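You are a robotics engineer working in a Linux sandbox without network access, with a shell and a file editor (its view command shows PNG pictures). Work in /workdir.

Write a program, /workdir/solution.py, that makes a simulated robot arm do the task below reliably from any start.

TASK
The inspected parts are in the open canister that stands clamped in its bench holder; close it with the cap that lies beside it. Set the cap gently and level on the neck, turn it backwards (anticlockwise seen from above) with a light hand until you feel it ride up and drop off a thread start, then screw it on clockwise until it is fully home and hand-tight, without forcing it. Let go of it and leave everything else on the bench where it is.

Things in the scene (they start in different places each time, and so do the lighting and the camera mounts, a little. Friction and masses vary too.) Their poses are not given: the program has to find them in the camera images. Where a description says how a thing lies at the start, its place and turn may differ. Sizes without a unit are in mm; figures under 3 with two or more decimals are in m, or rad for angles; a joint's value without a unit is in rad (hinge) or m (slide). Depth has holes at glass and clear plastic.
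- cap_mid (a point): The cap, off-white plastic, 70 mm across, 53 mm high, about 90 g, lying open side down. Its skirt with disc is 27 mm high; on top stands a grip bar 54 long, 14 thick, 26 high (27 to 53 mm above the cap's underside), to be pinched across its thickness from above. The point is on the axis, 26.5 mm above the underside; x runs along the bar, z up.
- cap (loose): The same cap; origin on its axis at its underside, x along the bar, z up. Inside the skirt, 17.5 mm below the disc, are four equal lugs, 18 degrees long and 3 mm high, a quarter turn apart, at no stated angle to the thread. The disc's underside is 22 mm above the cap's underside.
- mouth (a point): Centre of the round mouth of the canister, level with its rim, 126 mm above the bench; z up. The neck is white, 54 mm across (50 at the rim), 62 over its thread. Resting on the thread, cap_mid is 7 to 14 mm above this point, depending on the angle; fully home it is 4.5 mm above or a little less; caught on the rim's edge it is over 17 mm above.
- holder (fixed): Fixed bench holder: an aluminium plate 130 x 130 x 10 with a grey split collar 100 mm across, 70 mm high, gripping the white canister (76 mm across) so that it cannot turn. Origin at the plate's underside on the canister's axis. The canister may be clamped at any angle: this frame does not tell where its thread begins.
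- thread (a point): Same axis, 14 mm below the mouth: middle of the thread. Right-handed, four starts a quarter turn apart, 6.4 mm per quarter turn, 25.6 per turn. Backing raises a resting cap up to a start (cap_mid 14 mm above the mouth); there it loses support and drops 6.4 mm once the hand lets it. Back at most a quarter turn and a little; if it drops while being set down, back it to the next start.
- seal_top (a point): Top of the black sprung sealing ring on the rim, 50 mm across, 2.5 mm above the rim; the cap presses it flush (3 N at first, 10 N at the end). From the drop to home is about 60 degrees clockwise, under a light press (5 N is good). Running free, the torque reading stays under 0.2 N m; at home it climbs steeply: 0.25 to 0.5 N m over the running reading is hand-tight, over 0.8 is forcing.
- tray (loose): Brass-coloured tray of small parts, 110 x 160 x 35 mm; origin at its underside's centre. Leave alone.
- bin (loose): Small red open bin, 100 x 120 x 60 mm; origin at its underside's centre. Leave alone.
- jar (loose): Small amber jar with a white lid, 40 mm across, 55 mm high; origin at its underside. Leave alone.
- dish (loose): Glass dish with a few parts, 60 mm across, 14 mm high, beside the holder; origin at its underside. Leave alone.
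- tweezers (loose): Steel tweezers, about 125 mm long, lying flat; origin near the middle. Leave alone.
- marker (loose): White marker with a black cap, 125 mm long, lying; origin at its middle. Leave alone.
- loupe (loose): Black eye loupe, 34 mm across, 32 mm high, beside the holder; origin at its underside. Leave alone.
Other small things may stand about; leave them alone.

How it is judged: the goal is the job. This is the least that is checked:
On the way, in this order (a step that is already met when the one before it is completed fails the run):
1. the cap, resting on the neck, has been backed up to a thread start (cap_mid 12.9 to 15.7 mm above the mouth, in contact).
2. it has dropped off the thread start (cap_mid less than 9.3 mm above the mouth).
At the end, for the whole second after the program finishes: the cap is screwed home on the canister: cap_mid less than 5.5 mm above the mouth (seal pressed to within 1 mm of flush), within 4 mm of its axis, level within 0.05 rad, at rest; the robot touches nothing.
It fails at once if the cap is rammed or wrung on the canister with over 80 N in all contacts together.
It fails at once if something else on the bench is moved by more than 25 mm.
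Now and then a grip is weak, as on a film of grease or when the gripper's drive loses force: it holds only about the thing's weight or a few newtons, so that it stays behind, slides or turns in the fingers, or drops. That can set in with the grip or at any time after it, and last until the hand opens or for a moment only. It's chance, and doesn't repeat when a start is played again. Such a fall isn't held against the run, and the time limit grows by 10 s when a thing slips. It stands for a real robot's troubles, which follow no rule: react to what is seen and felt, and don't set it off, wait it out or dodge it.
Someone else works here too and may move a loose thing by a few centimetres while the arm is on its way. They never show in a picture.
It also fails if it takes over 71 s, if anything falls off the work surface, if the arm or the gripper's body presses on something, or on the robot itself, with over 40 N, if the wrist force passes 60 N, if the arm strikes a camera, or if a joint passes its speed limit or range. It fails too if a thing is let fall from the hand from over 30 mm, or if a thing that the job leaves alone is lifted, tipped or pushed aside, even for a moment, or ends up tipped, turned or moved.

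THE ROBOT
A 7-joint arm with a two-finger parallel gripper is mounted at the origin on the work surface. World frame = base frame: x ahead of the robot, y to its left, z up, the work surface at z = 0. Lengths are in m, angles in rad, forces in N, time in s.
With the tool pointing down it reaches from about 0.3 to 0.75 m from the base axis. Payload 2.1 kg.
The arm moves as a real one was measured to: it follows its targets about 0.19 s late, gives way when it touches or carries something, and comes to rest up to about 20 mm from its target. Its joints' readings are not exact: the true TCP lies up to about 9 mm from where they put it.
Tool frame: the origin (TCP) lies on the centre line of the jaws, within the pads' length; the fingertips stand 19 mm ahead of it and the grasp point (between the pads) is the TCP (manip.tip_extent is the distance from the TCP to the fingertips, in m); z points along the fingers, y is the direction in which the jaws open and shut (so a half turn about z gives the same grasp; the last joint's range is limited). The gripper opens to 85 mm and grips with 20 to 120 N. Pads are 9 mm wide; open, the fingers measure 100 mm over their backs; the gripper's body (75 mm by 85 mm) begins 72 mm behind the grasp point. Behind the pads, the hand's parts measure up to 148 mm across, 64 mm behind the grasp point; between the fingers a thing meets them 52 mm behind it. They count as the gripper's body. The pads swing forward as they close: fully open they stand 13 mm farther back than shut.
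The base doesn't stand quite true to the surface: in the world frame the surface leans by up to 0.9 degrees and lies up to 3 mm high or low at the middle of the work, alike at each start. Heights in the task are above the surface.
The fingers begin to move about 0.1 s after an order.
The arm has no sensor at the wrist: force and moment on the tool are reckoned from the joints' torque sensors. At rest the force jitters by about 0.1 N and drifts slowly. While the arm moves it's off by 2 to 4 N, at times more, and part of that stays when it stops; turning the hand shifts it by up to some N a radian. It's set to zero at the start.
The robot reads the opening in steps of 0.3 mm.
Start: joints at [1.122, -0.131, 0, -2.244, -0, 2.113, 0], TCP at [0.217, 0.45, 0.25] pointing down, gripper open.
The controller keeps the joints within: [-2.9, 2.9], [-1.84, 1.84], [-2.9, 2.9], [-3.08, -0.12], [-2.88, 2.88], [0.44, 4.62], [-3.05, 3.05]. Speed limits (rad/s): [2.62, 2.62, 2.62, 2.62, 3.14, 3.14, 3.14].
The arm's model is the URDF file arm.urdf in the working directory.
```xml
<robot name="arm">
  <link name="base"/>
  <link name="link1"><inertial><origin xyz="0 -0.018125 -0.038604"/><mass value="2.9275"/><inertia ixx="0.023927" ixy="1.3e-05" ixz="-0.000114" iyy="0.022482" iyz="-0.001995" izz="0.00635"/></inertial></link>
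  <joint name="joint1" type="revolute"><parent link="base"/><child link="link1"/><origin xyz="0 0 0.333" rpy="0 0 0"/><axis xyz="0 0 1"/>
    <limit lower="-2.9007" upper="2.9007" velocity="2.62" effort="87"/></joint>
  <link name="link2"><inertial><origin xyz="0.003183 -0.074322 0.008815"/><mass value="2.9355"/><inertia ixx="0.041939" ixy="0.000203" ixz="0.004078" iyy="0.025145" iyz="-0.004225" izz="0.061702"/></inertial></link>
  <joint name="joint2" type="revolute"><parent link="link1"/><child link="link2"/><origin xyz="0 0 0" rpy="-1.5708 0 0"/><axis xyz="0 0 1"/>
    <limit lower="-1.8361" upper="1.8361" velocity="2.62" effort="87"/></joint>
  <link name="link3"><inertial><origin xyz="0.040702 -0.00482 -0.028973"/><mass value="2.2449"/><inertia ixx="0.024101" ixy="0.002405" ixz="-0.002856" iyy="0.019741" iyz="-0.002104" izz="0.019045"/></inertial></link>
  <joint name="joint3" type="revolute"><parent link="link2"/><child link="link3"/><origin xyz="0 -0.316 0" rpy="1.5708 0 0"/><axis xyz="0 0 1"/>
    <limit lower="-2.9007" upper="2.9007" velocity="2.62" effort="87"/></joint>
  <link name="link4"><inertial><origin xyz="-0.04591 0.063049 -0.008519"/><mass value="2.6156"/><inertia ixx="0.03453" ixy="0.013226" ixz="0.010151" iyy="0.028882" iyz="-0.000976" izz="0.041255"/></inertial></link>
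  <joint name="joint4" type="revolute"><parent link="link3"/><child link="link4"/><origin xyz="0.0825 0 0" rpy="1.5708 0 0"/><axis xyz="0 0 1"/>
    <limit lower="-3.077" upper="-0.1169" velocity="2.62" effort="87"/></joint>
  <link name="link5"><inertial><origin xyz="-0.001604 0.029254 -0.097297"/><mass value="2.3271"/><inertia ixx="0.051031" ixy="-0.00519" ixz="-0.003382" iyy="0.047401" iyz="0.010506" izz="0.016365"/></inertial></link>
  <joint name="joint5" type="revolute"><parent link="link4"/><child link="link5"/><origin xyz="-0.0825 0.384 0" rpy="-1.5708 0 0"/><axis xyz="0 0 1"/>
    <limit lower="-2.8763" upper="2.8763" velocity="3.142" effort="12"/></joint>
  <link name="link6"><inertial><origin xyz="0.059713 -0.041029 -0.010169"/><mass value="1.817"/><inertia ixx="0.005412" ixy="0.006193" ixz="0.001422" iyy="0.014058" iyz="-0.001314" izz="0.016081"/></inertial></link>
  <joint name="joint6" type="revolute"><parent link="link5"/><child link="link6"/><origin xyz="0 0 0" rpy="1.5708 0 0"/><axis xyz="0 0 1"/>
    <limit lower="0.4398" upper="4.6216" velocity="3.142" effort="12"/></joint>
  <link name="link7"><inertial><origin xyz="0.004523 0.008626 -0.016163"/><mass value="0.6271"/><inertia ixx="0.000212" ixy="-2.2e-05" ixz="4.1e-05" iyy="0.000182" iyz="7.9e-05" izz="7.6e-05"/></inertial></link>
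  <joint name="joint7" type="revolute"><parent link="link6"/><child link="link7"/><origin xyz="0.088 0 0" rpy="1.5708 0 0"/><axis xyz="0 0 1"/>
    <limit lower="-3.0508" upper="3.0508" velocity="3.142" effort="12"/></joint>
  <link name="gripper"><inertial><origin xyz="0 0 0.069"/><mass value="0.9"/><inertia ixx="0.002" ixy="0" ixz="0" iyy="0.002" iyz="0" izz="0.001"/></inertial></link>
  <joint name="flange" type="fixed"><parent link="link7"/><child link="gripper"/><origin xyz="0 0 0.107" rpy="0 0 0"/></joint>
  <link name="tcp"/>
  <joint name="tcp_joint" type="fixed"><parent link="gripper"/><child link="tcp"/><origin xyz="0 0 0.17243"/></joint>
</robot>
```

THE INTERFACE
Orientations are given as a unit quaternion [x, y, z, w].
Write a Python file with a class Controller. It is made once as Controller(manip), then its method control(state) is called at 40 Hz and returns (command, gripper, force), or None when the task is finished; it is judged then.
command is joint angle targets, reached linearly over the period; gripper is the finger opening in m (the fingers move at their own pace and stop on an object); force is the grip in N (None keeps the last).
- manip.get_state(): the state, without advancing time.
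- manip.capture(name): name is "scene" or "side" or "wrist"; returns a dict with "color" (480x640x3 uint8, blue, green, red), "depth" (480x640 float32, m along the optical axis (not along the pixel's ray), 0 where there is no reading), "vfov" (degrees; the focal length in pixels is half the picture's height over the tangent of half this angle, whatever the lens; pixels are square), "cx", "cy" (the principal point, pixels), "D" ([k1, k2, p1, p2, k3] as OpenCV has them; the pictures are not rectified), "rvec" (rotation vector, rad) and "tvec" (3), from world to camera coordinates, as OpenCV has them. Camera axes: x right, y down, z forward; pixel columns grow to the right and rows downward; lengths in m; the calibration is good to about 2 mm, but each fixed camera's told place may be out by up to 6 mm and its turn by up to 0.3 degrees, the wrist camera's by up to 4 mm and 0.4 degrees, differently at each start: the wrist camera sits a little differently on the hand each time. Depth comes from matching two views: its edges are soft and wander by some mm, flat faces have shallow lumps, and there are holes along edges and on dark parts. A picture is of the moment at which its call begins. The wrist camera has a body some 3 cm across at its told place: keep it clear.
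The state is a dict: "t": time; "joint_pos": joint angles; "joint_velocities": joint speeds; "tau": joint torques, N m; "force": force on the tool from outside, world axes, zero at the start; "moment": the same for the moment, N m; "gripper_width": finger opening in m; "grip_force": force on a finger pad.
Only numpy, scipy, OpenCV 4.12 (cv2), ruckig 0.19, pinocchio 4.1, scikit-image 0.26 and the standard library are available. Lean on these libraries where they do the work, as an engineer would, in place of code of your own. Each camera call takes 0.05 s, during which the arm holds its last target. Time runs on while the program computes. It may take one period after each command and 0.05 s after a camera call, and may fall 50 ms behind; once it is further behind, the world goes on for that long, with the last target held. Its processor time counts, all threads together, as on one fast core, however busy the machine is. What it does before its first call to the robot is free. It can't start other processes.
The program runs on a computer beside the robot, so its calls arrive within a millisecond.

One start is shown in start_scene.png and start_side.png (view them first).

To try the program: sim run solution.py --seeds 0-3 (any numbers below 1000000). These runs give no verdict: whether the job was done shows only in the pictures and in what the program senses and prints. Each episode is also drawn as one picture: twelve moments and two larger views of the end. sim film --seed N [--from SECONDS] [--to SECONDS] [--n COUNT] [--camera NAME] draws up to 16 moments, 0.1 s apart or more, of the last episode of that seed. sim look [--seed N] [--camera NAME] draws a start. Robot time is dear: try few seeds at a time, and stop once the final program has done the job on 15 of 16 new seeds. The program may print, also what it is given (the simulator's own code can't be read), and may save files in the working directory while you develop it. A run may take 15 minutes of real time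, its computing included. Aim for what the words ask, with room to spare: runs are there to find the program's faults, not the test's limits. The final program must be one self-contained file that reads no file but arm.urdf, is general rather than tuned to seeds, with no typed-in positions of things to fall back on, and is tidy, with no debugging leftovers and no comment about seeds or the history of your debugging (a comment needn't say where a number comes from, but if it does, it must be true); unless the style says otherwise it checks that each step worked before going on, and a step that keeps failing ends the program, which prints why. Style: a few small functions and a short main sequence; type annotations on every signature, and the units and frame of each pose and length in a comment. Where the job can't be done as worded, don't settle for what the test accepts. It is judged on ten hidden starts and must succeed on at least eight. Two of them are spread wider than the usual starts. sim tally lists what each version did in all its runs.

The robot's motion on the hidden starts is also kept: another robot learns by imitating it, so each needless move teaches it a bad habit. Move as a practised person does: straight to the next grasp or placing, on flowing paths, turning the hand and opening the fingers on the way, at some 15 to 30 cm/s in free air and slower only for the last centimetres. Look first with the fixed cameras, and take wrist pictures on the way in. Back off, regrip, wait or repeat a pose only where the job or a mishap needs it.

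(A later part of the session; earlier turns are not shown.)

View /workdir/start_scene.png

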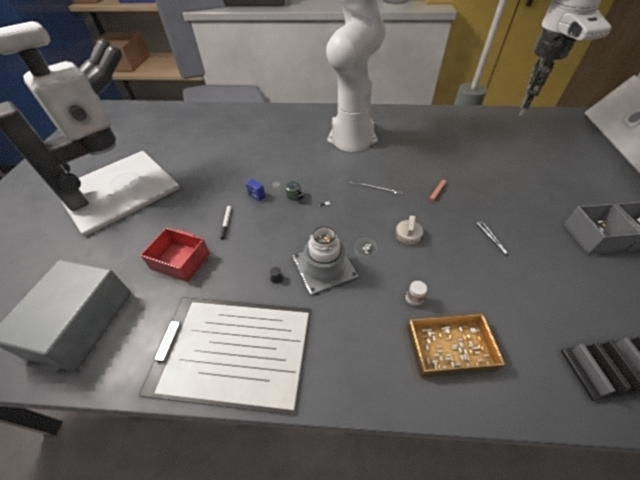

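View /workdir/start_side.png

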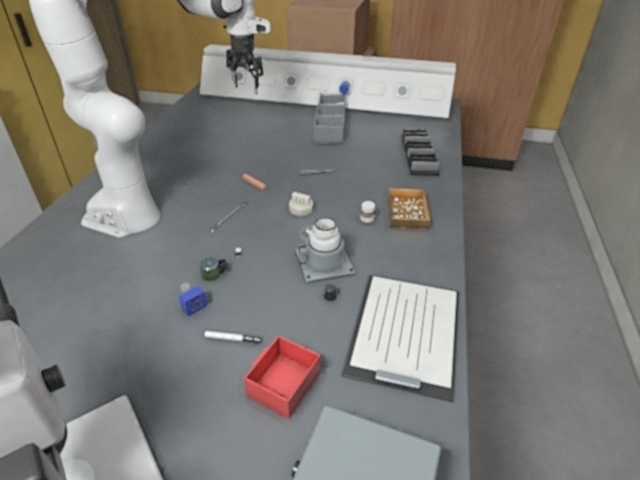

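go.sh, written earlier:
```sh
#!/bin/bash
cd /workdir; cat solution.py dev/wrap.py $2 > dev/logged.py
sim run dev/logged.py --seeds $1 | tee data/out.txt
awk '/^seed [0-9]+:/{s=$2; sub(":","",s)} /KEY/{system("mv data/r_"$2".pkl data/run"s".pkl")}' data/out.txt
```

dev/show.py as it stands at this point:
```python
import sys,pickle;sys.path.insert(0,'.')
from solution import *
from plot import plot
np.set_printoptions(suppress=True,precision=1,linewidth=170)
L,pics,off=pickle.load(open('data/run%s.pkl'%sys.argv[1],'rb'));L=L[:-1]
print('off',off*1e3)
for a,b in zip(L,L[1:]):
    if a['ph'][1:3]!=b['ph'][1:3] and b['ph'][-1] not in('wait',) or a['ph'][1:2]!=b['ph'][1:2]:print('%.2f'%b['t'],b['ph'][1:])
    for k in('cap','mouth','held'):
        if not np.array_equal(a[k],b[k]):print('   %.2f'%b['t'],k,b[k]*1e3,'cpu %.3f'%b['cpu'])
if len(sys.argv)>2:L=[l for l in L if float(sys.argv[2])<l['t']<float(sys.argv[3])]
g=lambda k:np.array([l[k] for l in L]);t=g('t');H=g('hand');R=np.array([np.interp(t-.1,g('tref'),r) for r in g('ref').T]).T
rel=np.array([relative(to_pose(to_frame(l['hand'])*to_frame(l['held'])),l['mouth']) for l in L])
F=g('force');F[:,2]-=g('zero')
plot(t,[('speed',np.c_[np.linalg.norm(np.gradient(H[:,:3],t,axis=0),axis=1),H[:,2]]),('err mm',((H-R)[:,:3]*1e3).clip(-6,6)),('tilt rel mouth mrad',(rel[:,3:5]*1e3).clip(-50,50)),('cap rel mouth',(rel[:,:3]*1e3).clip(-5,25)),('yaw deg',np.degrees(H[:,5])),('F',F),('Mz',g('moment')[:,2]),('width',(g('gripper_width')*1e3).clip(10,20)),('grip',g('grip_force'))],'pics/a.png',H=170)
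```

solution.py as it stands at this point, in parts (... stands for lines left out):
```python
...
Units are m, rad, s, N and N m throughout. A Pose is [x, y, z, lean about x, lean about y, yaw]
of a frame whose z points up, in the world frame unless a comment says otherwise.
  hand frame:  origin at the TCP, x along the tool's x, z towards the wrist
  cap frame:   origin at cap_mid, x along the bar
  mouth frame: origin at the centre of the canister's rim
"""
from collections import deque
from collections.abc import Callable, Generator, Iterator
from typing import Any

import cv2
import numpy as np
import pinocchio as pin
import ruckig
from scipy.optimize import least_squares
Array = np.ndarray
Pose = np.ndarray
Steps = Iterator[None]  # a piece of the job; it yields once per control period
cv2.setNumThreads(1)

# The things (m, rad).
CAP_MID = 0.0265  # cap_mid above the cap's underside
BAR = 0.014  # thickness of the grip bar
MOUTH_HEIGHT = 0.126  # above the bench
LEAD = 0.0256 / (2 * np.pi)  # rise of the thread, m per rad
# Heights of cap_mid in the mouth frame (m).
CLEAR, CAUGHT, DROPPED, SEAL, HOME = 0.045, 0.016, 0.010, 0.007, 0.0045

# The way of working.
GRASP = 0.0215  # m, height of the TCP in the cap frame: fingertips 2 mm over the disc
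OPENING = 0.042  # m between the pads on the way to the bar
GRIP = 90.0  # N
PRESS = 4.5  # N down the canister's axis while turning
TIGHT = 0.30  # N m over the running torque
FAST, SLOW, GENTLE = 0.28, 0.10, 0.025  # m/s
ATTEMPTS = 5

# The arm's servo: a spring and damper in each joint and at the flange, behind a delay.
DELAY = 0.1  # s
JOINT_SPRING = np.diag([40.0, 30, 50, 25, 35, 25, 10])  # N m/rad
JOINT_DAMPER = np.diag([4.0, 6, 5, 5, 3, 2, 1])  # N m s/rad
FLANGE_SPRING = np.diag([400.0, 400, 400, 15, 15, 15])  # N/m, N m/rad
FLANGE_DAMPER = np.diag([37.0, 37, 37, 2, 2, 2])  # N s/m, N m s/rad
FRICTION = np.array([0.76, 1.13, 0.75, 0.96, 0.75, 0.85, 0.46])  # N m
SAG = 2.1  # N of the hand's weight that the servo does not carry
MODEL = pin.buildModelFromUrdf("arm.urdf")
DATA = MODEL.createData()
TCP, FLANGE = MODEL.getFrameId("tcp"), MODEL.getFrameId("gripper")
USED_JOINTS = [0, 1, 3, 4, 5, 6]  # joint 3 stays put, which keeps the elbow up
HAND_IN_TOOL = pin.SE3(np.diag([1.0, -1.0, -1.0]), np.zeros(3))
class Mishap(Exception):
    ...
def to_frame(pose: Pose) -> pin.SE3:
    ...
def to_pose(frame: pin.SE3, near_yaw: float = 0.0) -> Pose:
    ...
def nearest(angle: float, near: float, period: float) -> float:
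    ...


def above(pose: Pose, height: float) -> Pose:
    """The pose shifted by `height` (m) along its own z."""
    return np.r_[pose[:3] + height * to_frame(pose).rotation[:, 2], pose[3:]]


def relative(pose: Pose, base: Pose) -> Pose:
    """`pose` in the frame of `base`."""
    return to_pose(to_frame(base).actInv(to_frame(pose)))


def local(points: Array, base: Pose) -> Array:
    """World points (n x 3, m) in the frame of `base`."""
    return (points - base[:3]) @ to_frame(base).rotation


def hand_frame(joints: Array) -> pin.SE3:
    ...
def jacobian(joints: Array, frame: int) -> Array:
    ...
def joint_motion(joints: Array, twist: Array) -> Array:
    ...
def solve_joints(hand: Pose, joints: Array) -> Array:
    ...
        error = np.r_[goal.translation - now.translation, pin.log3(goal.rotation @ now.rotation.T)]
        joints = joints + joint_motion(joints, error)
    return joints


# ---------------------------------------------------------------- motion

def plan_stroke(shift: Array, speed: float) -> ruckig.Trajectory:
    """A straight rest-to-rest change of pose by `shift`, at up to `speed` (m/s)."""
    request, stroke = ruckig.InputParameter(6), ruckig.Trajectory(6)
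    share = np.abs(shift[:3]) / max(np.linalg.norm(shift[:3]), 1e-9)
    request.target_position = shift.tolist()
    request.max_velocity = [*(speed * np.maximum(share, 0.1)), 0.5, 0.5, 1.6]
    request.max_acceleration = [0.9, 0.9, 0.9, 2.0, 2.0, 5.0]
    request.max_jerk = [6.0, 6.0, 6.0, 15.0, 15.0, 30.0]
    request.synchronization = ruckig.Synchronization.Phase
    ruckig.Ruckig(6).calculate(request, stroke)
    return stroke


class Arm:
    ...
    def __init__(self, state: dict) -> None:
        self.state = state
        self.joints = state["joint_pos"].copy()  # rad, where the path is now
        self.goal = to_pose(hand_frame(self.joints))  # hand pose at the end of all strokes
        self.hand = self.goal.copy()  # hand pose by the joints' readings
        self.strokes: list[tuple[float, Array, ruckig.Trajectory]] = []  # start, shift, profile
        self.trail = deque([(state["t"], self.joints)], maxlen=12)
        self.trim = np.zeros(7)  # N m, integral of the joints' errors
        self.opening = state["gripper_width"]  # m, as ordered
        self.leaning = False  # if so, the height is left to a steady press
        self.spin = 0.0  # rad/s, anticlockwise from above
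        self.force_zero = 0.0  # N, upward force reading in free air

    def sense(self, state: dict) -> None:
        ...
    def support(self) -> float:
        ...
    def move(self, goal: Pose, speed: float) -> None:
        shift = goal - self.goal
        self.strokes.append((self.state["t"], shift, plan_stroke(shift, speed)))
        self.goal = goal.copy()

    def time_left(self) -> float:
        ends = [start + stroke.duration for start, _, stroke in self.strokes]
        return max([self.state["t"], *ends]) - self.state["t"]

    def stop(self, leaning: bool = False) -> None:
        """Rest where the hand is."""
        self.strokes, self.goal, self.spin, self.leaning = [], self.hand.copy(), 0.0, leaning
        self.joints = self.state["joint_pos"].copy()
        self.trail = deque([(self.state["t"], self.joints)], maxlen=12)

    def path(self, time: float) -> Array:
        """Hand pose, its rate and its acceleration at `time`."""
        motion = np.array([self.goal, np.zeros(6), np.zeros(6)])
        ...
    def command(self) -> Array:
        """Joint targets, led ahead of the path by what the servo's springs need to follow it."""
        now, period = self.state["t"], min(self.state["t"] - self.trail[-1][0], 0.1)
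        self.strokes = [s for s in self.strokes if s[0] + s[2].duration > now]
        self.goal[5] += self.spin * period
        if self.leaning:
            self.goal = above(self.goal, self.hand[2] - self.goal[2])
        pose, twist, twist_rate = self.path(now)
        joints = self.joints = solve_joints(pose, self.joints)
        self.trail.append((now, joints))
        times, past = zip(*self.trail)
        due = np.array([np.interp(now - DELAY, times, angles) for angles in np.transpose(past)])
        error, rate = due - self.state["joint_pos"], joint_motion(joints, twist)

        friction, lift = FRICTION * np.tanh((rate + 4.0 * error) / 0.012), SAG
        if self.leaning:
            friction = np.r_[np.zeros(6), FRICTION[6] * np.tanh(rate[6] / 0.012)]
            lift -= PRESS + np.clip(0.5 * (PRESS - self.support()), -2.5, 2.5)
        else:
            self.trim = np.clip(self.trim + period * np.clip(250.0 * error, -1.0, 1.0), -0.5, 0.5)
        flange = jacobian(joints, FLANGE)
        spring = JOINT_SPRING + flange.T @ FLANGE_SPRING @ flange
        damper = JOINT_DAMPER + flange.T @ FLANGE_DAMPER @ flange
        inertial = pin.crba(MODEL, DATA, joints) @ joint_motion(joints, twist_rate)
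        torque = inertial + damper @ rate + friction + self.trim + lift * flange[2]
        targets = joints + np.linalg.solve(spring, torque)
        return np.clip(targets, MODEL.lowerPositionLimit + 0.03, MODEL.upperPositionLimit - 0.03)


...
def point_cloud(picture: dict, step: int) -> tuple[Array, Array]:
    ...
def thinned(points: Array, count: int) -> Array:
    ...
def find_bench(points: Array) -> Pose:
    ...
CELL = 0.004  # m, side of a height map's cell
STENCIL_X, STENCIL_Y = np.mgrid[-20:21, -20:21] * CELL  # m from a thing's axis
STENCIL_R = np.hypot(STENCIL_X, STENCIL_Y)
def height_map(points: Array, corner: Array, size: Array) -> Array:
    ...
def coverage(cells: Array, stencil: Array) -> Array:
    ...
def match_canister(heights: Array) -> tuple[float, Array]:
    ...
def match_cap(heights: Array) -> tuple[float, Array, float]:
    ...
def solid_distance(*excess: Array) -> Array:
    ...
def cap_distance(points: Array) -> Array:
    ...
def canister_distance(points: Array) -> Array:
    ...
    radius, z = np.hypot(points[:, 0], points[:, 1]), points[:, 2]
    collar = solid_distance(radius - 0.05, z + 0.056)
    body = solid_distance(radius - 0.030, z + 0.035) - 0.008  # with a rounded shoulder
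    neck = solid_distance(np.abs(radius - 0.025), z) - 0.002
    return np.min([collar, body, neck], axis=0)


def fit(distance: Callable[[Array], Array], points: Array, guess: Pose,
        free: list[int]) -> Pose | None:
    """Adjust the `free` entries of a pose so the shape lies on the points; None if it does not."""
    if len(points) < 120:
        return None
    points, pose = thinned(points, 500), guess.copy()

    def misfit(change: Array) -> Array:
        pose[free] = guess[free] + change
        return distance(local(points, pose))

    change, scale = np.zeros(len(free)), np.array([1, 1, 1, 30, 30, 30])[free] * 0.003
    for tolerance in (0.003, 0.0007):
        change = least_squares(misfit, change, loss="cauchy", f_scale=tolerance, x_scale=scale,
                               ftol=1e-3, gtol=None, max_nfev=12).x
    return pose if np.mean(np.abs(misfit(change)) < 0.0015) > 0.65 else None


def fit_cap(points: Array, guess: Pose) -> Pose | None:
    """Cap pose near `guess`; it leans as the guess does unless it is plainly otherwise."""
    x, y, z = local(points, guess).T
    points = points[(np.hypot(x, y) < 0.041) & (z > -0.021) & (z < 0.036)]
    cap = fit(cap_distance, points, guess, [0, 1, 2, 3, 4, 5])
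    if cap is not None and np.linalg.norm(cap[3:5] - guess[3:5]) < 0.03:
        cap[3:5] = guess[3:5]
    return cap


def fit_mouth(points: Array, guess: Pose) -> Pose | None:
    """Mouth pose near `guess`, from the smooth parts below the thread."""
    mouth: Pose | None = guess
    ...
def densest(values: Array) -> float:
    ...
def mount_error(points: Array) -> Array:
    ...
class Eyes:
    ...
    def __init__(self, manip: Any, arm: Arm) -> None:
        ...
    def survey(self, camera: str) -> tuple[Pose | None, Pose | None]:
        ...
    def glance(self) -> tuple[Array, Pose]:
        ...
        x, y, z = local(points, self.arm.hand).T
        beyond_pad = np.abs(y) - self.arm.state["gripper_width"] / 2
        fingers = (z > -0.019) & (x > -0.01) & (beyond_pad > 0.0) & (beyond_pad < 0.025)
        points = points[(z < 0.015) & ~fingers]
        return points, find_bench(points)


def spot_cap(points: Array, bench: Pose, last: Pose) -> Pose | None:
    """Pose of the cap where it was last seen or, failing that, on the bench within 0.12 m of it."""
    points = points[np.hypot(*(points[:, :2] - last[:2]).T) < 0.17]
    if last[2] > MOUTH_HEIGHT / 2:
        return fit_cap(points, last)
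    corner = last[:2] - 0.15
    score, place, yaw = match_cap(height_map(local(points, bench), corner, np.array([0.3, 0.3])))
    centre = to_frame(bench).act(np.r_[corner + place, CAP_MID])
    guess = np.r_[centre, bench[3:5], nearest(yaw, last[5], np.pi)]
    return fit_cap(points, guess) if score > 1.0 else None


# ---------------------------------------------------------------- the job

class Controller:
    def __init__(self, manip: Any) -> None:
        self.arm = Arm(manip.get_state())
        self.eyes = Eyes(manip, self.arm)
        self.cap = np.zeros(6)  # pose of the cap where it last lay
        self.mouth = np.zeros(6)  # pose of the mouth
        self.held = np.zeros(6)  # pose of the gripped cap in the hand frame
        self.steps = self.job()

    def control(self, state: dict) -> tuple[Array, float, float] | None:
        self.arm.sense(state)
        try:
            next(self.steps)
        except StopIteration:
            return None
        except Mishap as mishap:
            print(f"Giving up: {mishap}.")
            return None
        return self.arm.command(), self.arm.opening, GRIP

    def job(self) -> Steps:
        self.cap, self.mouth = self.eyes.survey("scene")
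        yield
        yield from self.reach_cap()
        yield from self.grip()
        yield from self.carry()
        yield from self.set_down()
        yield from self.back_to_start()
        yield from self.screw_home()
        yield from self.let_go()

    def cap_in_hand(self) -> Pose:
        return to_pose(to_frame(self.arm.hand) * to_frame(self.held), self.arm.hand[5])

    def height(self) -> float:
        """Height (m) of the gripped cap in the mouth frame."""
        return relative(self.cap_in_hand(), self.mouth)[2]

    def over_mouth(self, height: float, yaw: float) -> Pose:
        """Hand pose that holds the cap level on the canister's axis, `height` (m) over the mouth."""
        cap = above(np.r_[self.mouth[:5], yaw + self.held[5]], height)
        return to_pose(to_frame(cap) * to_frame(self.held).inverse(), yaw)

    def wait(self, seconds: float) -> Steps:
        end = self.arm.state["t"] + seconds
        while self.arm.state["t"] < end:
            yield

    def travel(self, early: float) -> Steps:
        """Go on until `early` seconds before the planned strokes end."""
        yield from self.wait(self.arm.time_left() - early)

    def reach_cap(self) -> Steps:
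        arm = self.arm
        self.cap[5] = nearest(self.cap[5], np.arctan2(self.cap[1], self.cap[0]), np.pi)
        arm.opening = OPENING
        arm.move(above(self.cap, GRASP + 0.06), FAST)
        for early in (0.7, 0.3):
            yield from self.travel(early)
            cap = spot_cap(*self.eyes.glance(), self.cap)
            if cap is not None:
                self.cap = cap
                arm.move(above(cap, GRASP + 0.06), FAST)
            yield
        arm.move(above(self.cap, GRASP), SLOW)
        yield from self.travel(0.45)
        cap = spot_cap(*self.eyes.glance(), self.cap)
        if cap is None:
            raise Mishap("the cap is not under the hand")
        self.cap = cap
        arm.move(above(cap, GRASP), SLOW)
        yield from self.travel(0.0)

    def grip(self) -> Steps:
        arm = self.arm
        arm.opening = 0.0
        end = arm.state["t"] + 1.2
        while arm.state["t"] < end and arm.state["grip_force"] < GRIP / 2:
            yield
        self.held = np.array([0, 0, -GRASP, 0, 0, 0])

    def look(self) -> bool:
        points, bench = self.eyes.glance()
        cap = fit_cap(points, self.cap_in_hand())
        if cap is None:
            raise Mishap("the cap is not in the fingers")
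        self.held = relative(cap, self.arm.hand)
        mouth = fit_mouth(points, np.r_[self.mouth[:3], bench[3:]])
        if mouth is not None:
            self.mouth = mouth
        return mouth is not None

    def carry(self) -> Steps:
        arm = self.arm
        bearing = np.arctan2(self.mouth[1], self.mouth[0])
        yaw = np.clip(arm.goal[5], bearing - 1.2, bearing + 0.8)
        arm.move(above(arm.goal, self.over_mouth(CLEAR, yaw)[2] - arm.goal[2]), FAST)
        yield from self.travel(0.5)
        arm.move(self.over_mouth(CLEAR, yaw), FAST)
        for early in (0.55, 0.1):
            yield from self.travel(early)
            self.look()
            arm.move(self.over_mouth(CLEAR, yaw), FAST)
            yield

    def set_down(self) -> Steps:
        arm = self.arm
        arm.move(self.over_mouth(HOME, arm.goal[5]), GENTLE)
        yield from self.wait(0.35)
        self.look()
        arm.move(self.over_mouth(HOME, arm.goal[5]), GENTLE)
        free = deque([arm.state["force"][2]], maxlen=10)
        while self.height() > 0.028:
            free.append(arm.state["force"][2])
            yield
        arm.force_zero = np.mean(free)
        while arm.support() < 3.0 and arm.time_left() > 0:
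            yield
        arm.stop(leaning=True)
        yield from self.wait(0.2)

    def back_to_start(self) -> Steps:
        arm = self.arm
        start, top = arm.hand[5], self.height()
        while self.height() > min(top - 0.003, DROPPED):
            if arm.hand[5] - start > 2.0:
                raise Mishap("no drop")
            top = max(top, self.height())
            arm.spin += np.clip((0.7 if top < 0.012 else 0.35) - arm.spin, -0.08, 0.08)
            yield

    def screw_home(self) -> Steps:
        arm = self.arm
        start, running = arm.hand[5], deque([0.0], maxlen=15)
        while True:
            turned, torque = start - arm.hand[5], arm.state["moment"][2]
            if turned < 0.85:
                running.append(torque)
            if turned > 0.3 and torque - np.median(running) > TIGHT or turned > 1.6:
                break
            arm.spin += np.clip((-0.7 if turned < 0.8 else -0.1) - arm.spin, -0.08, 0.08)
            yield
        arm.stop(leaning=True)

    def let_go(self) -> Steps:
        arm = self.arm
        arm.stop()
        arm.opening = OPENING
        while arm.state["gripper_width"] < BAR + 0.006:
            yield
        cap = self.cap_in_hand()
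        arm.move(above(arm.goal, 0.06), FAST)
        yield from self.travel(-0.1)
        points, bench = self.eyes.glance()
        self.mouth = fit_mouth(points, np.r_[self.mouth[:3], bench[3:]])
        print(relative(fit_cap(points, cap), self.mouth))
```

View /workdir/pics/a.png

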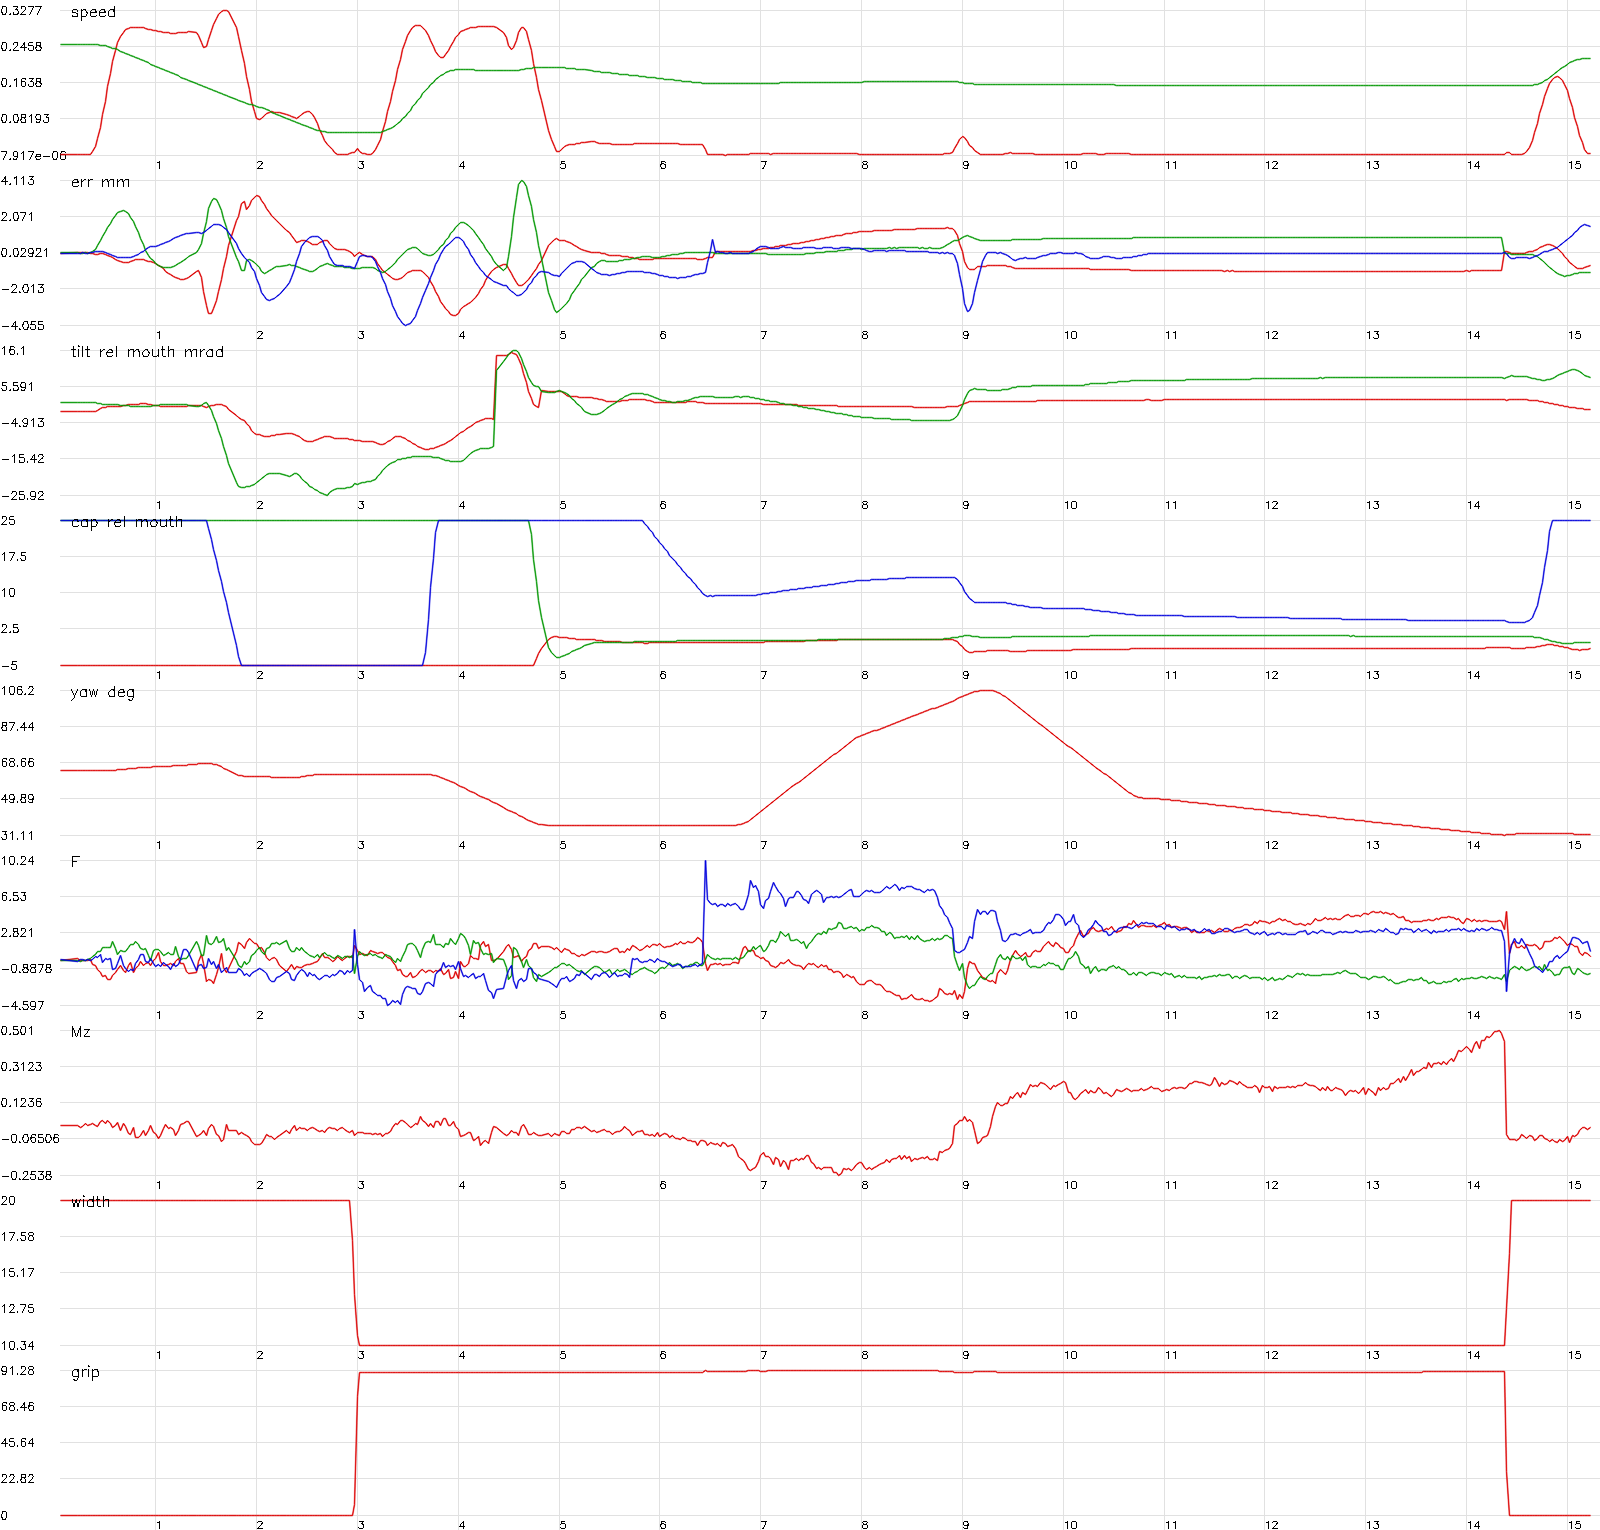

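```bash
cd /workdir; cat > dev/edit1.py <<'E'
s=open('solution.py').read()
def rep(a,b):
    global s
    assert s.count(a)==1,a
    s=s.replace(a,b)
rep("Callable, Generator, Iterator","Callable, Iterator")
rep('''# Heights of cap_mid in the mouth frame (m).
CLEAR, CAUGHT, DROPPED, SEAL, HOME = 0.045, 0.016, 0.010, 0.007, 0.0045
''','''
# Heights of cap_mid in the mouth frame (m).
CLEAR = 0.045  # the skirt passes well over the seal
ENTERING = 0.028  # the skirt begins to go round the neck
CAUGHT = 0.016  # a cap resting higher than this is not on the thread
NEAR_START = 0.012  # from here up, a thread start is near
DROPPED = 0.0098  # a cap that has fallen off a start lies lower than this
HOME = 0.0045
''')
rep('''PRESS = 4.5  # N down the canister's axis while turning
TIGHT = 0.30  # N m over the running torque
''','''HOVER = 0.06  # m over the grasp, where the hand slows down
LIGHT_PRESS, PRESS = 3.5, 5.0  # N down the canister's axis, while backing and while screwing
TIGHT = 0.28  # N m over the running torque; the arm's delay adds a little
''')
rep("ATTEMPTS = 5","ATTEMPTS = 6")
a=s.index("def plan_stroke");b=s.index("class Arm")
s=s[:a]+'''def plan_stroke(**wishes: Any) -> ruckig.Trajectory:
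    """A smooth, straight change of pose; `wishes` are fields of ruckig's input."""
    request, stroke = ruckig.InputParameter(6), ruckig.Trajectory(6)
    request.max_acceleration = [0.9, 0.9, 0.9, 2.0, 2.0, 5.0]
    request.max_jerk = [6.0, 6.0, 6.0, 15.0, 15.0, 30.0]
    request.synchronization = ruckig.Synchronization.Phase
    for field, value in wishes.items():
        setattr(request, field, value)
    ruckig.Ruckig(6).calculate(request, stroke)
    return stroke


'''+s[b:]
rep("self.leaning = False  # if so, the height is left to a steady press","self.press = 0.0  # N downwards; while pressing, the hand's height is left free")
rep('''        shift = goal - self.goal
        self.strokes.append((self.state["t"], shift, plan_stroke(shift, speed)))
        self.goal = goal.copy()
''','''        """Add a stroke, at up to `speed` (m/s), so that the hand ends at `goal`."""
        shift = np.round(goal - self.goal, 5)
        share = np.maximum(np.abs(shift[:3]) / max(np.linalg.norm(shift[:3]), 1e-9), 0.1)
        stroke = plan_stroke(target_position=shift, max_velocity=[*(speed * share), 0.5, 0.5, 1.4])
        self.strokes.append((self.state["t"], shift, stroke))
        self.goal = self.goal + shift

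    def brake(self) -> None:
        """Give up the strokes and the press, and come smoothly to rest."""
        if self.press:
            self.hold(0.0)
        pose, rate, acceleration = np.round(self.path(self.state["t"]), 5)
        stroke = plan_stroke(current_velocity=rate, current_acceleration=acceleration,
                             control_interface=ruckig.ControlInterface.Velocity)
        shift = np.array(stroke.at_time(stroke.duration)[0])
        self.strokes, self.goal = [(self.state["t"], shift, stroke)], pose + shift

    def turn(self, spin: float) -> None:
        """Ease, one period's worth, towards turning the hand at `spin` (rad/s)."""
        if self.state["joint_pos"][6] * np.sign(spin) < -2.85:
            raise Mishap("the wrist is at the end of its travel")
        self.spin += np.clip(spin - self.spin, -0.1, 0.1)
''')
rep('''    def stop(self, leaning: bool = False) -> None:
        """Rest where the hand is."""
        self.strokes, self.goal, self.spin, self.leaning = [], self.hand.copy(), 0.0, leaning
''','''    def hold(self, press: float) -> None:
        """Stay where the hand is, pressing down with `press` (N)."""
        self.strokes, self.goal, self.spin, self.press = [], self.hand.copy(), 0.0, press
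''')
s=s.replace("if self.leaning:","if self.press:")
rep("lift -= PRESS + np.clip(0.5 * (PRESS - self.support()), -2.5, 2.5)","lift -= self.press + np.clip(0.7 * (self.press - self.support()), -2.5, 3.0)")
rep('''    cap = fit(cap_distance, points, guess, [0, 1, 2, 3, 4, 5])
    if cap is not None and np.linalg.norm(cap[3:5] - guess[3:5]) < 0.03:
''','''    cap = fit(cap_distance, points, guess, [0, 1, 2, 3, 4, 5])
    if cap is None:
        return None
    points = local(points, cap)
    on_bar = np.abs(cap_distance(points[points[:, 2] > 0.02])) < 0.002
    if len(on_bar) < 20 or on_bar.mean() < 0.75:
        return None
    if np.linalg.norm(cap[3:5] - guess[3:5]) < 0.03:
''')
s=s[:s.index("def spot_cap")]+'''def spot_cap(points: Array, bench: Pose, last: Pose) -> Pose | None:
    """Pose of the cap within some 0.1 m of `last`, and about as high above the bench."""
    points = points[np.hypot(*(points[:, :2] - last[:2]).T) < 0.17]
    x, y, z = relative(last, bench)[:3]
    floor = above(bench, z - CAP_MID if z > MOUTH_HEIGHT / 2 else 0.0)  # what the cap stands on
    standing, corner = local(points, floor), np.array([x, y]) - 0.15
    score, place, yaw = match_cap(height_map(standing, corner, np.array([0.3, 0.3])))
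    cap = None
    if score > 0.9:
        over = standing[np.hypot(*(standing[:, :2] - corner - place).T) < 0.03]
        centre = to_frame(floor).act(np.r_[corner + place, np.percentile(over[:, 2], 90) - CAP_MID])
        cap = fit_cap(points, np.r_[centre, bench[3:5], nearest(yaw, last[5], np.pi)])
    return cap if cap is not None else fit_cap(points, last)


# ---------------------------------------------------------------- the job

class Controller:
    def __init__(self, manip: Any) -> None:
        self.arm = Arm(manip.get_state())
        self.eyes = Eyes(manip, self.arm)
        self.cap = np.zeros(6)  # pose of the cap where it last lay
        self.mouth = np.zeros(6)  # pose of the mouth
        self.held = np.array([0, 0, -GRASP, 0, 0, 0])  # pose of the gripped cap, hand frame
        self.drop_yaw: float | None = None  # rad, the hand's yaw when the cap fell off a start
        self.running: deque[float] = deque(maxlen=20)  # N m, readings while screwing freely
        self.steps = self.job()

    def control(self, state: dict) -> tuple[Array, float, float] | None:
        self.arm.sense(state)
        try:
            next(self.steps)
        except StopIteration:
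            return None
        return self.arm.command(), self.arm.opening, GRIP

    def job(self) -> Steps:
        """The main sequence. After a mishap it goes on from the first step not yet done."""
        for attempt in range(ATTEMPTS):
            try:
                yield from self.recover() if self.mouth.any() else self.look_round()
                if not self.gripping():
                    yield from self.reach_cap()
                    yield from self.grip()
                if not self.on_thread(self.cap_in_hand()):
                    yield from self.carry()
                    yield from self.set_down()
                if self.drop_yaw is None:
                    yield from self.back_to_start()
                yield from self.screw_home()
                yield from self.let_go()
                return
            except Mishap as mishap:
                print(f"Attempt {attempt + 1} of {ATTEMPTS} failed: {mishap}.")
        print("Giving up: the canister is not closed.")

    # What is known.

    def cap_in_hand(self) -> Pose:
        return to_pose(to_frame(self.arm.hand) * to_frame(self.held), self.arm.hand[5])

    def height(self) -> float:
        """Height (m) of the gripped cap in the mouth frame."""
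        return relative(self.cap_in_hand(), self.mouth)[2]

    def on_thread(self, cap: Pose) -> bool:
        x, y, z, *lean, _ = relative(cap, self.mouth)
        return np.hypot(x, y) < 0.006 and z < CAUGHT and np.hypot(*lean) < 0.07

    def over_mouth(self, height: float, yaw: float) -> Pose:
        """Hand pose that holds the cap level on the canister's axis, `height` (m) over the mouth."""
        cap = above(np.r_[self.mouth[:5], yaw + self.held[5]], height)
        return to_pose(to_frame(cap) * to_frame(self.held).inverse(), yaw)

    def gripping(self) -> bool:
        """Whether the fingers are shut on something."""
        return self.arm.opening == 0.0 and self.arm.state["gripper_width"] > BAR / 2

    def firm(self) -> bool:
        """Whether the fingers squeeze the bar squarely and with their full force."""
        state = self.arm.state
        return self.gripping() and state["gripper_width"] < BAR and state["grip_force"] > GRIP / 2

    def look(self) -> tuple[Array, Pose, bool]:
        """Update the mouth from a wrist picture; gives its points, the bench and if it was seen."""
        points, bench = self.eyes.glance()
        place = np.r_[relative(self.mouth, bench)[:2], MOUTH_HEIGHT]
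        guess = np.r_[to_frame(bench).act(place), bench[3:]]
        mouth = fit_mouth(points, guess) if distance(guess, self.arm.hand) < 0.16 else None
        self.mouth = guess if mouth is None else mouth
        return points, bench, mouth is not None

    def look_at_held_cap(self) -> tuple[bool, bool]:
        """Update the cap's seat in the hand; gives if it has slipped and if the mouth was seen."""
        points, _, mouth_seen = self.look()
        cap = fit_cap(points, self.cap_in_hand())
        if cap is None:
            cap = fit_cap(points, above(self.cap_in_hand(), -0.014))
        if cap is None:
            raise Mishap("the cap is not where the fingers held it")
        before, self.held = self.held, relative(cap, self.arm.hand)
        slide, tilt = np.linalg.norm((self.held - before).reshape(2, 3), axis=1)
        return slide > 0.003 or tilt > 0.08, mouth_seen

    # The steps.

    def travel(self, early: float) -> Steps:
        """Go on until `early` seconds before the strokes end, minding the cap and collisions."""
        arm = self.arm
        end, force = arm.state["t"] + arm.time_left() - early, arm.state["force"]
        while True:
            yield
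            if arm.opening == 0.0 and not self.gripping():
                raise Mishap("the cap slipped out of the fingers")
            if np.linalg.norm(arm.state["force"]) > np.linalg.norm(force) + 15.0:
                arm.hold(0.0)
                raise Mishap("the hand ran into something")
            if arm.state["t"] >= end:
                return

    def look_round(self) -> Steps:
        cap = mouth = None
        for camera in ("scene", "side"):
            found = self.eyes.survey(camera)
            cap, mouth = (new if old is None else old for old, new in zip((cap, mouth), found))
            yield
            if cap is not None and mouth is not None:
                self.cap, self.mouth = cap, mouth
                return
        raise Mishap("the fixed cameras do not show both the cap and the canister")

    def grasp_yaw(self) -> float:
        """Of the two ways to pinch the bar, the nearer that leaves the wrist room to turn."""
        low, high = -2.0, 2.0  # rad, the hand's yaw from the arm's bearing
        if self.drop_yaw is not None:
            low, high = -1.4, 2.8
        elif self.on_thread(self.cap):
            low, high = -2.8, 2.8 - (CAUGHT - relative(self.cap, self.mouth)[2]) / LEAD
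        now = np.clip(-self.arm.state["joint_pos"][6], low + np.pi / 2, high - np.pi / 2)
        return nearest(self.cap[5], bearing(self.cap) + now, np.pi)

    def head_for_cap(self) -> Steps:
        """Make for a place over the cap, clear of the canister, following the cap if it is moved."""
        arm, safe = self.arm, self.mouth[2] + 0.05  # m, height of a TCP that clears everything
        hover = above(self.cap, GRASP + HOVER)
        line = np.linspace(arm.goal, hover, 20)
        blocked = any(distance(pose, self.mouth) < 0.1 and pose[2] < safe for pose in line)
        level = max(hover[2], safe if blocked else 0.0)
        if arm.goal[2] < level - 0.02:
            arm.move(above(arm.goal, level - arm.goal[2]), FAST)
            yield from self.travel(0.25)
        if level > hover[2]:
            arm.move(above(hover, level - hover[2]), FAST)
            yield from self.travel(0.3)
        arm.move(hover, FAST)
        for early in (0.75, 0.35):
            yield from self.travel(early)
            cap = spot_cap(*self.look()[:2], self.cap)
            if cap is not None:
                self.cap = cap
                arm.move(above(cap, GRASP + HOVER), FAST)
        yield from self.travel(0.3)

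    def reach_cap(self) -> Steps:
        arm = self.arm
        arm.opening = OPENING
        self.cap[5] = self.grasp_yaw()
        if not lined_up(arm.goal, self.cap):
            yield from self.head_for_cap()
        arm.move(above(self.cap, GRASP), SLOW)
        yield from self.travel(0.55)
        cap = spot_cap(*self.look()[:2], self.cap)
        if cap is None or not lined_up(arm.goal, cap):
            raise Mishap("the cap is not under the hand")
        self.cap = cap
        arm.move(above(cap, GRASP), SLOW)
        yield from self.travel(0.0)

    def grip(self) -> Steps:
        arm = self.arm
        arm.opening, end = 0.0, arm.state["t"] + 0.8
        self.held = np.array([0, 0, -GRASP, 0, 0, 0])
        while not self.firm():
            if arm.state["t"] > end:
                raise Mishap("the fingers did not close firmly on the bar")
            yield
        if self.look_at_held_cap()[0] and np.linalg.norm(self.held[:2]) > 0.004:
            raise Mishap("the bar is held off its middle")

    def carry(self) -> Steps:
        """Lift the cap and swing it over the mouth; put it back if it slips as it comes up."""
        arm, self.drop_yaw = self.arm, None
        yaw = bearing(self.mouth) + np.clip(arm.goal[5] - bearing(self.mouth), -1.2, 0.8)
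        arm.move(above(arm.goal, CLEAR - self.height()), FAST)
        yield from self.travel(0.58)
        slipped = self.look_at_held_cap()[0] or not self.firm()
        if slipped and distance(arm.hand, self.cap) < 0.02 < distance(arm.hand, self.mouth):
            yield from self.put_back()
            raise Mishap("the cap slips in the fingers")
        arm.move(self.over_mouth(CLEAR, yaw), FAST)
        for early in (0.6, 0.25):
            yield from self.travel(early)
            self.look_at_held_cap()
            arm.move(self.over_mouth(CLEAR, yaw), FAST)

    def put_back(self) -> Steps:
        arm = self.arm
        arm.brake()
        down = to_pose(to_frame(self.cap) * to_frame(self.held).inverse(), arm.goal[5])
        arm.move(above(down, 0.015), FAST)
        yield from self.travel(0.2)
        arm.move(down, 2 * GENTLE)
        yield from self.travel(-DELAY)

    def set_down(self) -> Steps:
        arm = self.arm
        arm.move(self.over_mouth(HOME, arm.goal[5]), GENTLE)
        yield from self.travel(arm.time_left() - 0.45)
        if not self.look_at_held_cap()[1]:
            raise Mishap("the canister is not under the cap")
        arm.move(self.over_mouth(HOME, arm.goal[5]), SLOW)
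        free = deque([arm.state["force"][2]], maxlen=10)  # N, readings before any contact
        arm.force_zero = free[0]
        while arm.time_left() > 0 and arm.support() < (3.0 if self.height() < CAUGHT else 5.0):
            if self.height() > ENTERING:
                free.append(arm.state["force"][2])
                arm.force_zero = np.median(free)
            yield
        arm.hold(LIGHT_PRESS)
        yield from self.travel(-DELAY)
        if self.look_at_held_cap()[0]:
            raise Mishap("the cap slipped while being set down")
        if not self.on_thread(self.cap_in_hand()):
            raise Mishap("the cap caught on the rim")

    def turn(self, spin: float) -> Steps:
        """One period of turning the cap at `spin` (rad/s, anticlockwise from above)."""
        if not self.firm():
            raise Mishap("the grip gave way while turning the cap")
        self.arm.turn(spin)
        yield

    def back_to_start(self) -> Steps:
        """Turn anticlockwise until the cap has ridden up a thread and fallen off its start."""
        arm = self.arm
        arm.hold(LIGHT_PRESS)
        first_yaw, top, ridden = arm.hand[5], self.height(), 0.0
        while (backed := arm.hand[5] - first_yaw) < 2.0:
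            top = max(top, self.height())
            if self.height() > top - 0.0007:
                ridden = backed  # rad turned with the thread under the cap
            if self.height() < top - 0.0035:
                self.look_at_held_cap()  # tells a fall of the cap from a slide of the fingers
                if ridden > 0.06 and top > DROPPED and self.height() < min(DROPPED, top - 0.002):
                    self.drop_yaw = arm.hand[5]
                    return
                if ridden <= 0.06 or self.height() >= top - 0.002:
                    top = self.height()
            yield from self.turn(0.4 if top > NEAR_START else 0.8)
        raise Mishap("the cap did not drop off a thread start")

    def screw_home(self) -> Steps:
        """Turn clockwise until the torque has climbed to hand-tight."""
        arm, recent = self.arm, deque(maxlen=2)
        arm.press = PRESS
        while (turned := nearest(self.drop_yaw - arm.hand[5], 1.0, np.pi)) < 1.8:
            recent.append(arm.state["moment"][2])
            if turned < 0.85 or not self.running:
                self.running.append(recent[-1])
            limit = TIGHT if turned > 0.5 else 0.55  # the reading swings as the turn reverses
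            if np.mean(recent) - np.median(self.running) > limit:
                if self.height() > HOME + 0.002:
                    self.drop_yaw = None
                    raise Mishap("the cap binds before it is home")
                return
            yield from self.turn(-0.8 if turned < 0.8 else -0.28)
        raise Mishap("the cap turns without getting tight")

    def open_fingers(self) -> Steps:
        arm = self.arm
        arm.opening, end = OPENING, arm.state["t"] + 1.0
        while arm.state["gripper_width"] < BAR + 0.008:
            if arm.state["t"] > end:
                raise Mishap("the fingers do not open")
            yield

    def let_go(self) -> Steps:
        """Open, draw the hand up and see that the cap is home."""
        arm, cap = self.arm, self.cap_in_hand()
        arm.hold(0.0)
        yield from self.open_fingers()
        arm.move(above(arm.goal, HOVER), FAST)
        yield from self.travel(-DELAY)
        cap = spot_cap(*self.look()[:2], cap)
        if cap is None or not self.on_thread(cap) or relative(cap, self.mouth)[2] > HOME + 0.0009:
            raise Mishap("the cap is not seen to be home")
        print(f"Closed: cap_mid is {1000 * relative(cap, self.mouth)[2]:.1f} mm above the mouth.")

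    def find_cap(self) -> Pose | None:
        """Look for the cap under the hand, on the neck, and then all over the bench."""
        points, bench, _ = self.look()
        held = self.cap_in_hand()
        below = above(np.r_[held[:3], bench[3:5], held[5]], CAP_MID - relative(held, bench)[2])
        for guess in (held, above(self.mouth, NEAR_START), below):
            if (cap := spot_cap(points, bench, guess)) is not None:
                return cap
        for camera in ("scene", "side"):
            if (cap := self.eyes.survey(camera)[0]) is not None:
                return cap
        return None

    def recover(self) -> Steps:
        """Stop. Unless the cap would fall, open the fingers and find where it has come to rest."""
        arm, cap = self.arm, self.cap_in_hand()
        arm.brake()
        resting = self.on_thread(cap) or np.linalg.norm(cap[:3] - self.cap[:3]) < 0.01
        if self.gripping() and not resting:
            return
        yield from self.open_fingers()
        last = None
        for _ in range(6):
            cap = self.find_cap()
            if cap is not None and last is not None and distance(cap, last) < 0.006:
                self.cap = cap
                if not self.on_thread(cap) or relative(cap, self.mouth)[2] > DROPPED:
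                    self.drop_yaw = None
                arm.force_zero = arm.state["force"][2]
                return
            last = cap
            yield from self.travel(-DELAY)
        raise Mishap("the cap is not seen at rest with its bar up")
'''
rep('''def relative(pose''','''def distance(one: Pose, other: Pose) -> float:
    """Horizontal distance, m."""
    return np.hypot(*(one[:2] - other[:2]))


def bearing(pose: Pose) -> float:
    """Direction from the robot's base, rad."""
    return np.arctan2(pose[1], pose[0])


def relative(pose''')
rep('''def local(points''','''def lined_up(hand: Pose, cap: Pose) -> bool:
    """Whether the open hand could go straight down round the cap's bar."""
    x, y, *_, yaw = relative(hand, cap)
    return np.hypot(x, y) < 0.008 and abs(yaw) < 0.25


def local(points''')
rep('''def fit(distance: Callable''','''def fit(shape: Callable''')
rep("return distance(local(points, pose))","return shape(local(points, pose))")
open('solution.py','w').write(s)
E
python3 dev/edit1.py
cat > dev/h_plateau.py <<'E'
_n=[0]
def _hook(s,st,r,names):
    if 'back_to_start' in names and s.height()>.0125:
        _n[0]+=1
        if _n[0]%8==0:
            P,b=s.eyes.glance();c=fit_cap(P,s.cap_in_hand());m=fit_mouth(P,np.r_[s.mouth[:3],b[3:]])
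            print('joints %.1f'%(s.height()*1e3),'camera',None if c is None or m is None else (relative(c,m)*1e3).round(1)[:3],'over bench',None if c is None else round(relative(c,b)[2]*1e3-126,1))
    return r
E
cat > dev/sum.py <<'E'
import sys,pickle;sys.path.insert(0,'.')
from solution import *
np.set_printoptions(suppress=True,precision=1,linewidth=200)
for n in sys.argv[1:]:
    L,pics,off=pickle.load(open('data/run%s.pkl'%n,'rb'))
    rel=lambda l:relative(to_pose(to_frame(l['hand'])*to_frame(l['held'])),l['mouth'])*1e3
    ph=lambda p:[l for l in L if p in l['ph']]
    B,S,D=ph('back_to_start'),ph('screw_home'),ph('set_down')
    if not(B and S):print(n,'incomplete');continue
    ent=[rel(l) for l in D if rel(l)[2]<26] or [np.zeros(6)]
    M=np.array([l['moment'][2] for l in S+ph('let_go')[:8]]);y=np.array([S[0]['hand'][5]-l['hand'][5] for l in S]);run=np.median(M[:len(y)][(y>.45)&(y<.85)]);late=np.median(M[:len(y)][(y>y[-1]-.3)&(y<y[-1]-.15)])
    print(n,'T %.1f'%L[-1]['t'],'mouth',L[-1]['mouth'][:2]*1e3,'held',B[0]['held'][:3]*1e3,'entry',ent[0][[0,1,3,4]],'rest %.1f top %.1f'%(rel(B[0])[2],max(rel(l)[2] for l in B)),'back %.0f screw %.0f'%(np.degrees(B[-1]['hand'][5]-B[0]['hand'][5]),np.degrees(y[-1])),'Fb %.1f Fs %.1f'%tuple(np.median([l['force'][2]-l['zero'] for l in X]) for X in(B,S)),'run %.2f late %.2f over %.2f'%(run,late,M.max()-run))
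E
bash dev/go.sh 1-3 dev/h_plateau.py; python3 dev/sum.py 1 2 3
```

```text
seed 1: ran (13.9 s, 0.07 s of it while the program computed)
  peaks (forces smoothed over 0.04 s; joint_speed as a share of its limit): {'wrist_N': 7.54, 'joint_speed': 0.3}
  printed:
    [7.20] joints 12.8 camera [ 1.4  0.5 12.9] over bench 13.0
    [7.45] joints 13.1 camera [ 1.   0.3 13.1] over bench 13.3
    [7.70] joints 13.3 camera [ 1.5  0.5 13.5] over bench 13.5
    [7.95] joints 12.6 camera [ 0.7  0.4 12.6] over bench 12.6
    [12.55] Closed: cap_mid is 4.3 mm above the mouth.
    KEY 0.08988
seed 2: ran (14.32 s, 0.07 s of it while the program computed)
  peaks (forces smoothed over 0.04 s; joint_speed as a share of its limit): {'wrist_N': 7.6, 'joint_speed': 0.39}; upsets: ['cap was moved 19 mm at 2.0 s']
  printed:
    [8.65] joints 12.8 camera [ 0.5 -0.6 12.7] over bench 12.6
    [8.90] joints 13.0 camera [ 0.3 -0.5 13.1] over bench 12.9
    [9.15] joints 13.2 camera [ 0.7 -0.5 13.1] over bench 12.9
    [12.97] Closed: cap_mid is 4.1 mm above the mouth.
    KEY 0.15919
seed 3: ran (12.66 s, 0.16 s of it while the program computed)
  peaks (forces smoothed over 0.04 s; joint_speed as a share of its limit): {'wrist_N': 5.74, 'joint_speed': 0.46}; upsets: ['cap was moved 25 mm at 0.8 s']
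  printed:
    [6.88] joints 13.1 camera [ 0.2 -0.5 13.2] over bench 13.0
    [7.13] joints 13.1 camera [-0.1 -1.2 13.3] over bench 13.1
    [11.23] Closed: cap_mid is 4.2 mm above the mouth.
    KEY 0.14287
seed 1 drawn, picture: /workdir/pics/film_13_1.png
seed 2 drawn, picture: /workdir/pics/film_13_2.png
seed 3 drawn, picture: /workdir/pics/film_13_3.png
3 run
1 T 12.6 mouth [437.7  16.4] held [  0.3  -0.1 -21.6] entry [-0.8 -0.3 -1.4  3. ] rest 9.7 top 13.3 back 70 screw 78 Fb 5.6 Fs 2.8 run 0.08 late 0.25 over 0.34
2 T 13.0 mouth [444.6 -55.1] held [ -1.4   0.6 -20.8] entry [-0.5  1.2  1.9  1.3] rest 8.3 top 13.2 back 81 screw 68 Fb 4.4 Fs 1.4 run 0.04 late 0.16 over 0.36
3 T 11.2 mouth [ 508.1 -197.3] held [ -1.6   0.1 -21.5] entry [-0.6 -0.1 -0.9  1.6] rest 13.0 top 13.1 back 14 screw 72 Fb 4.1 Fs 3.1 run 0.07 late 0.17 over 0.35
```

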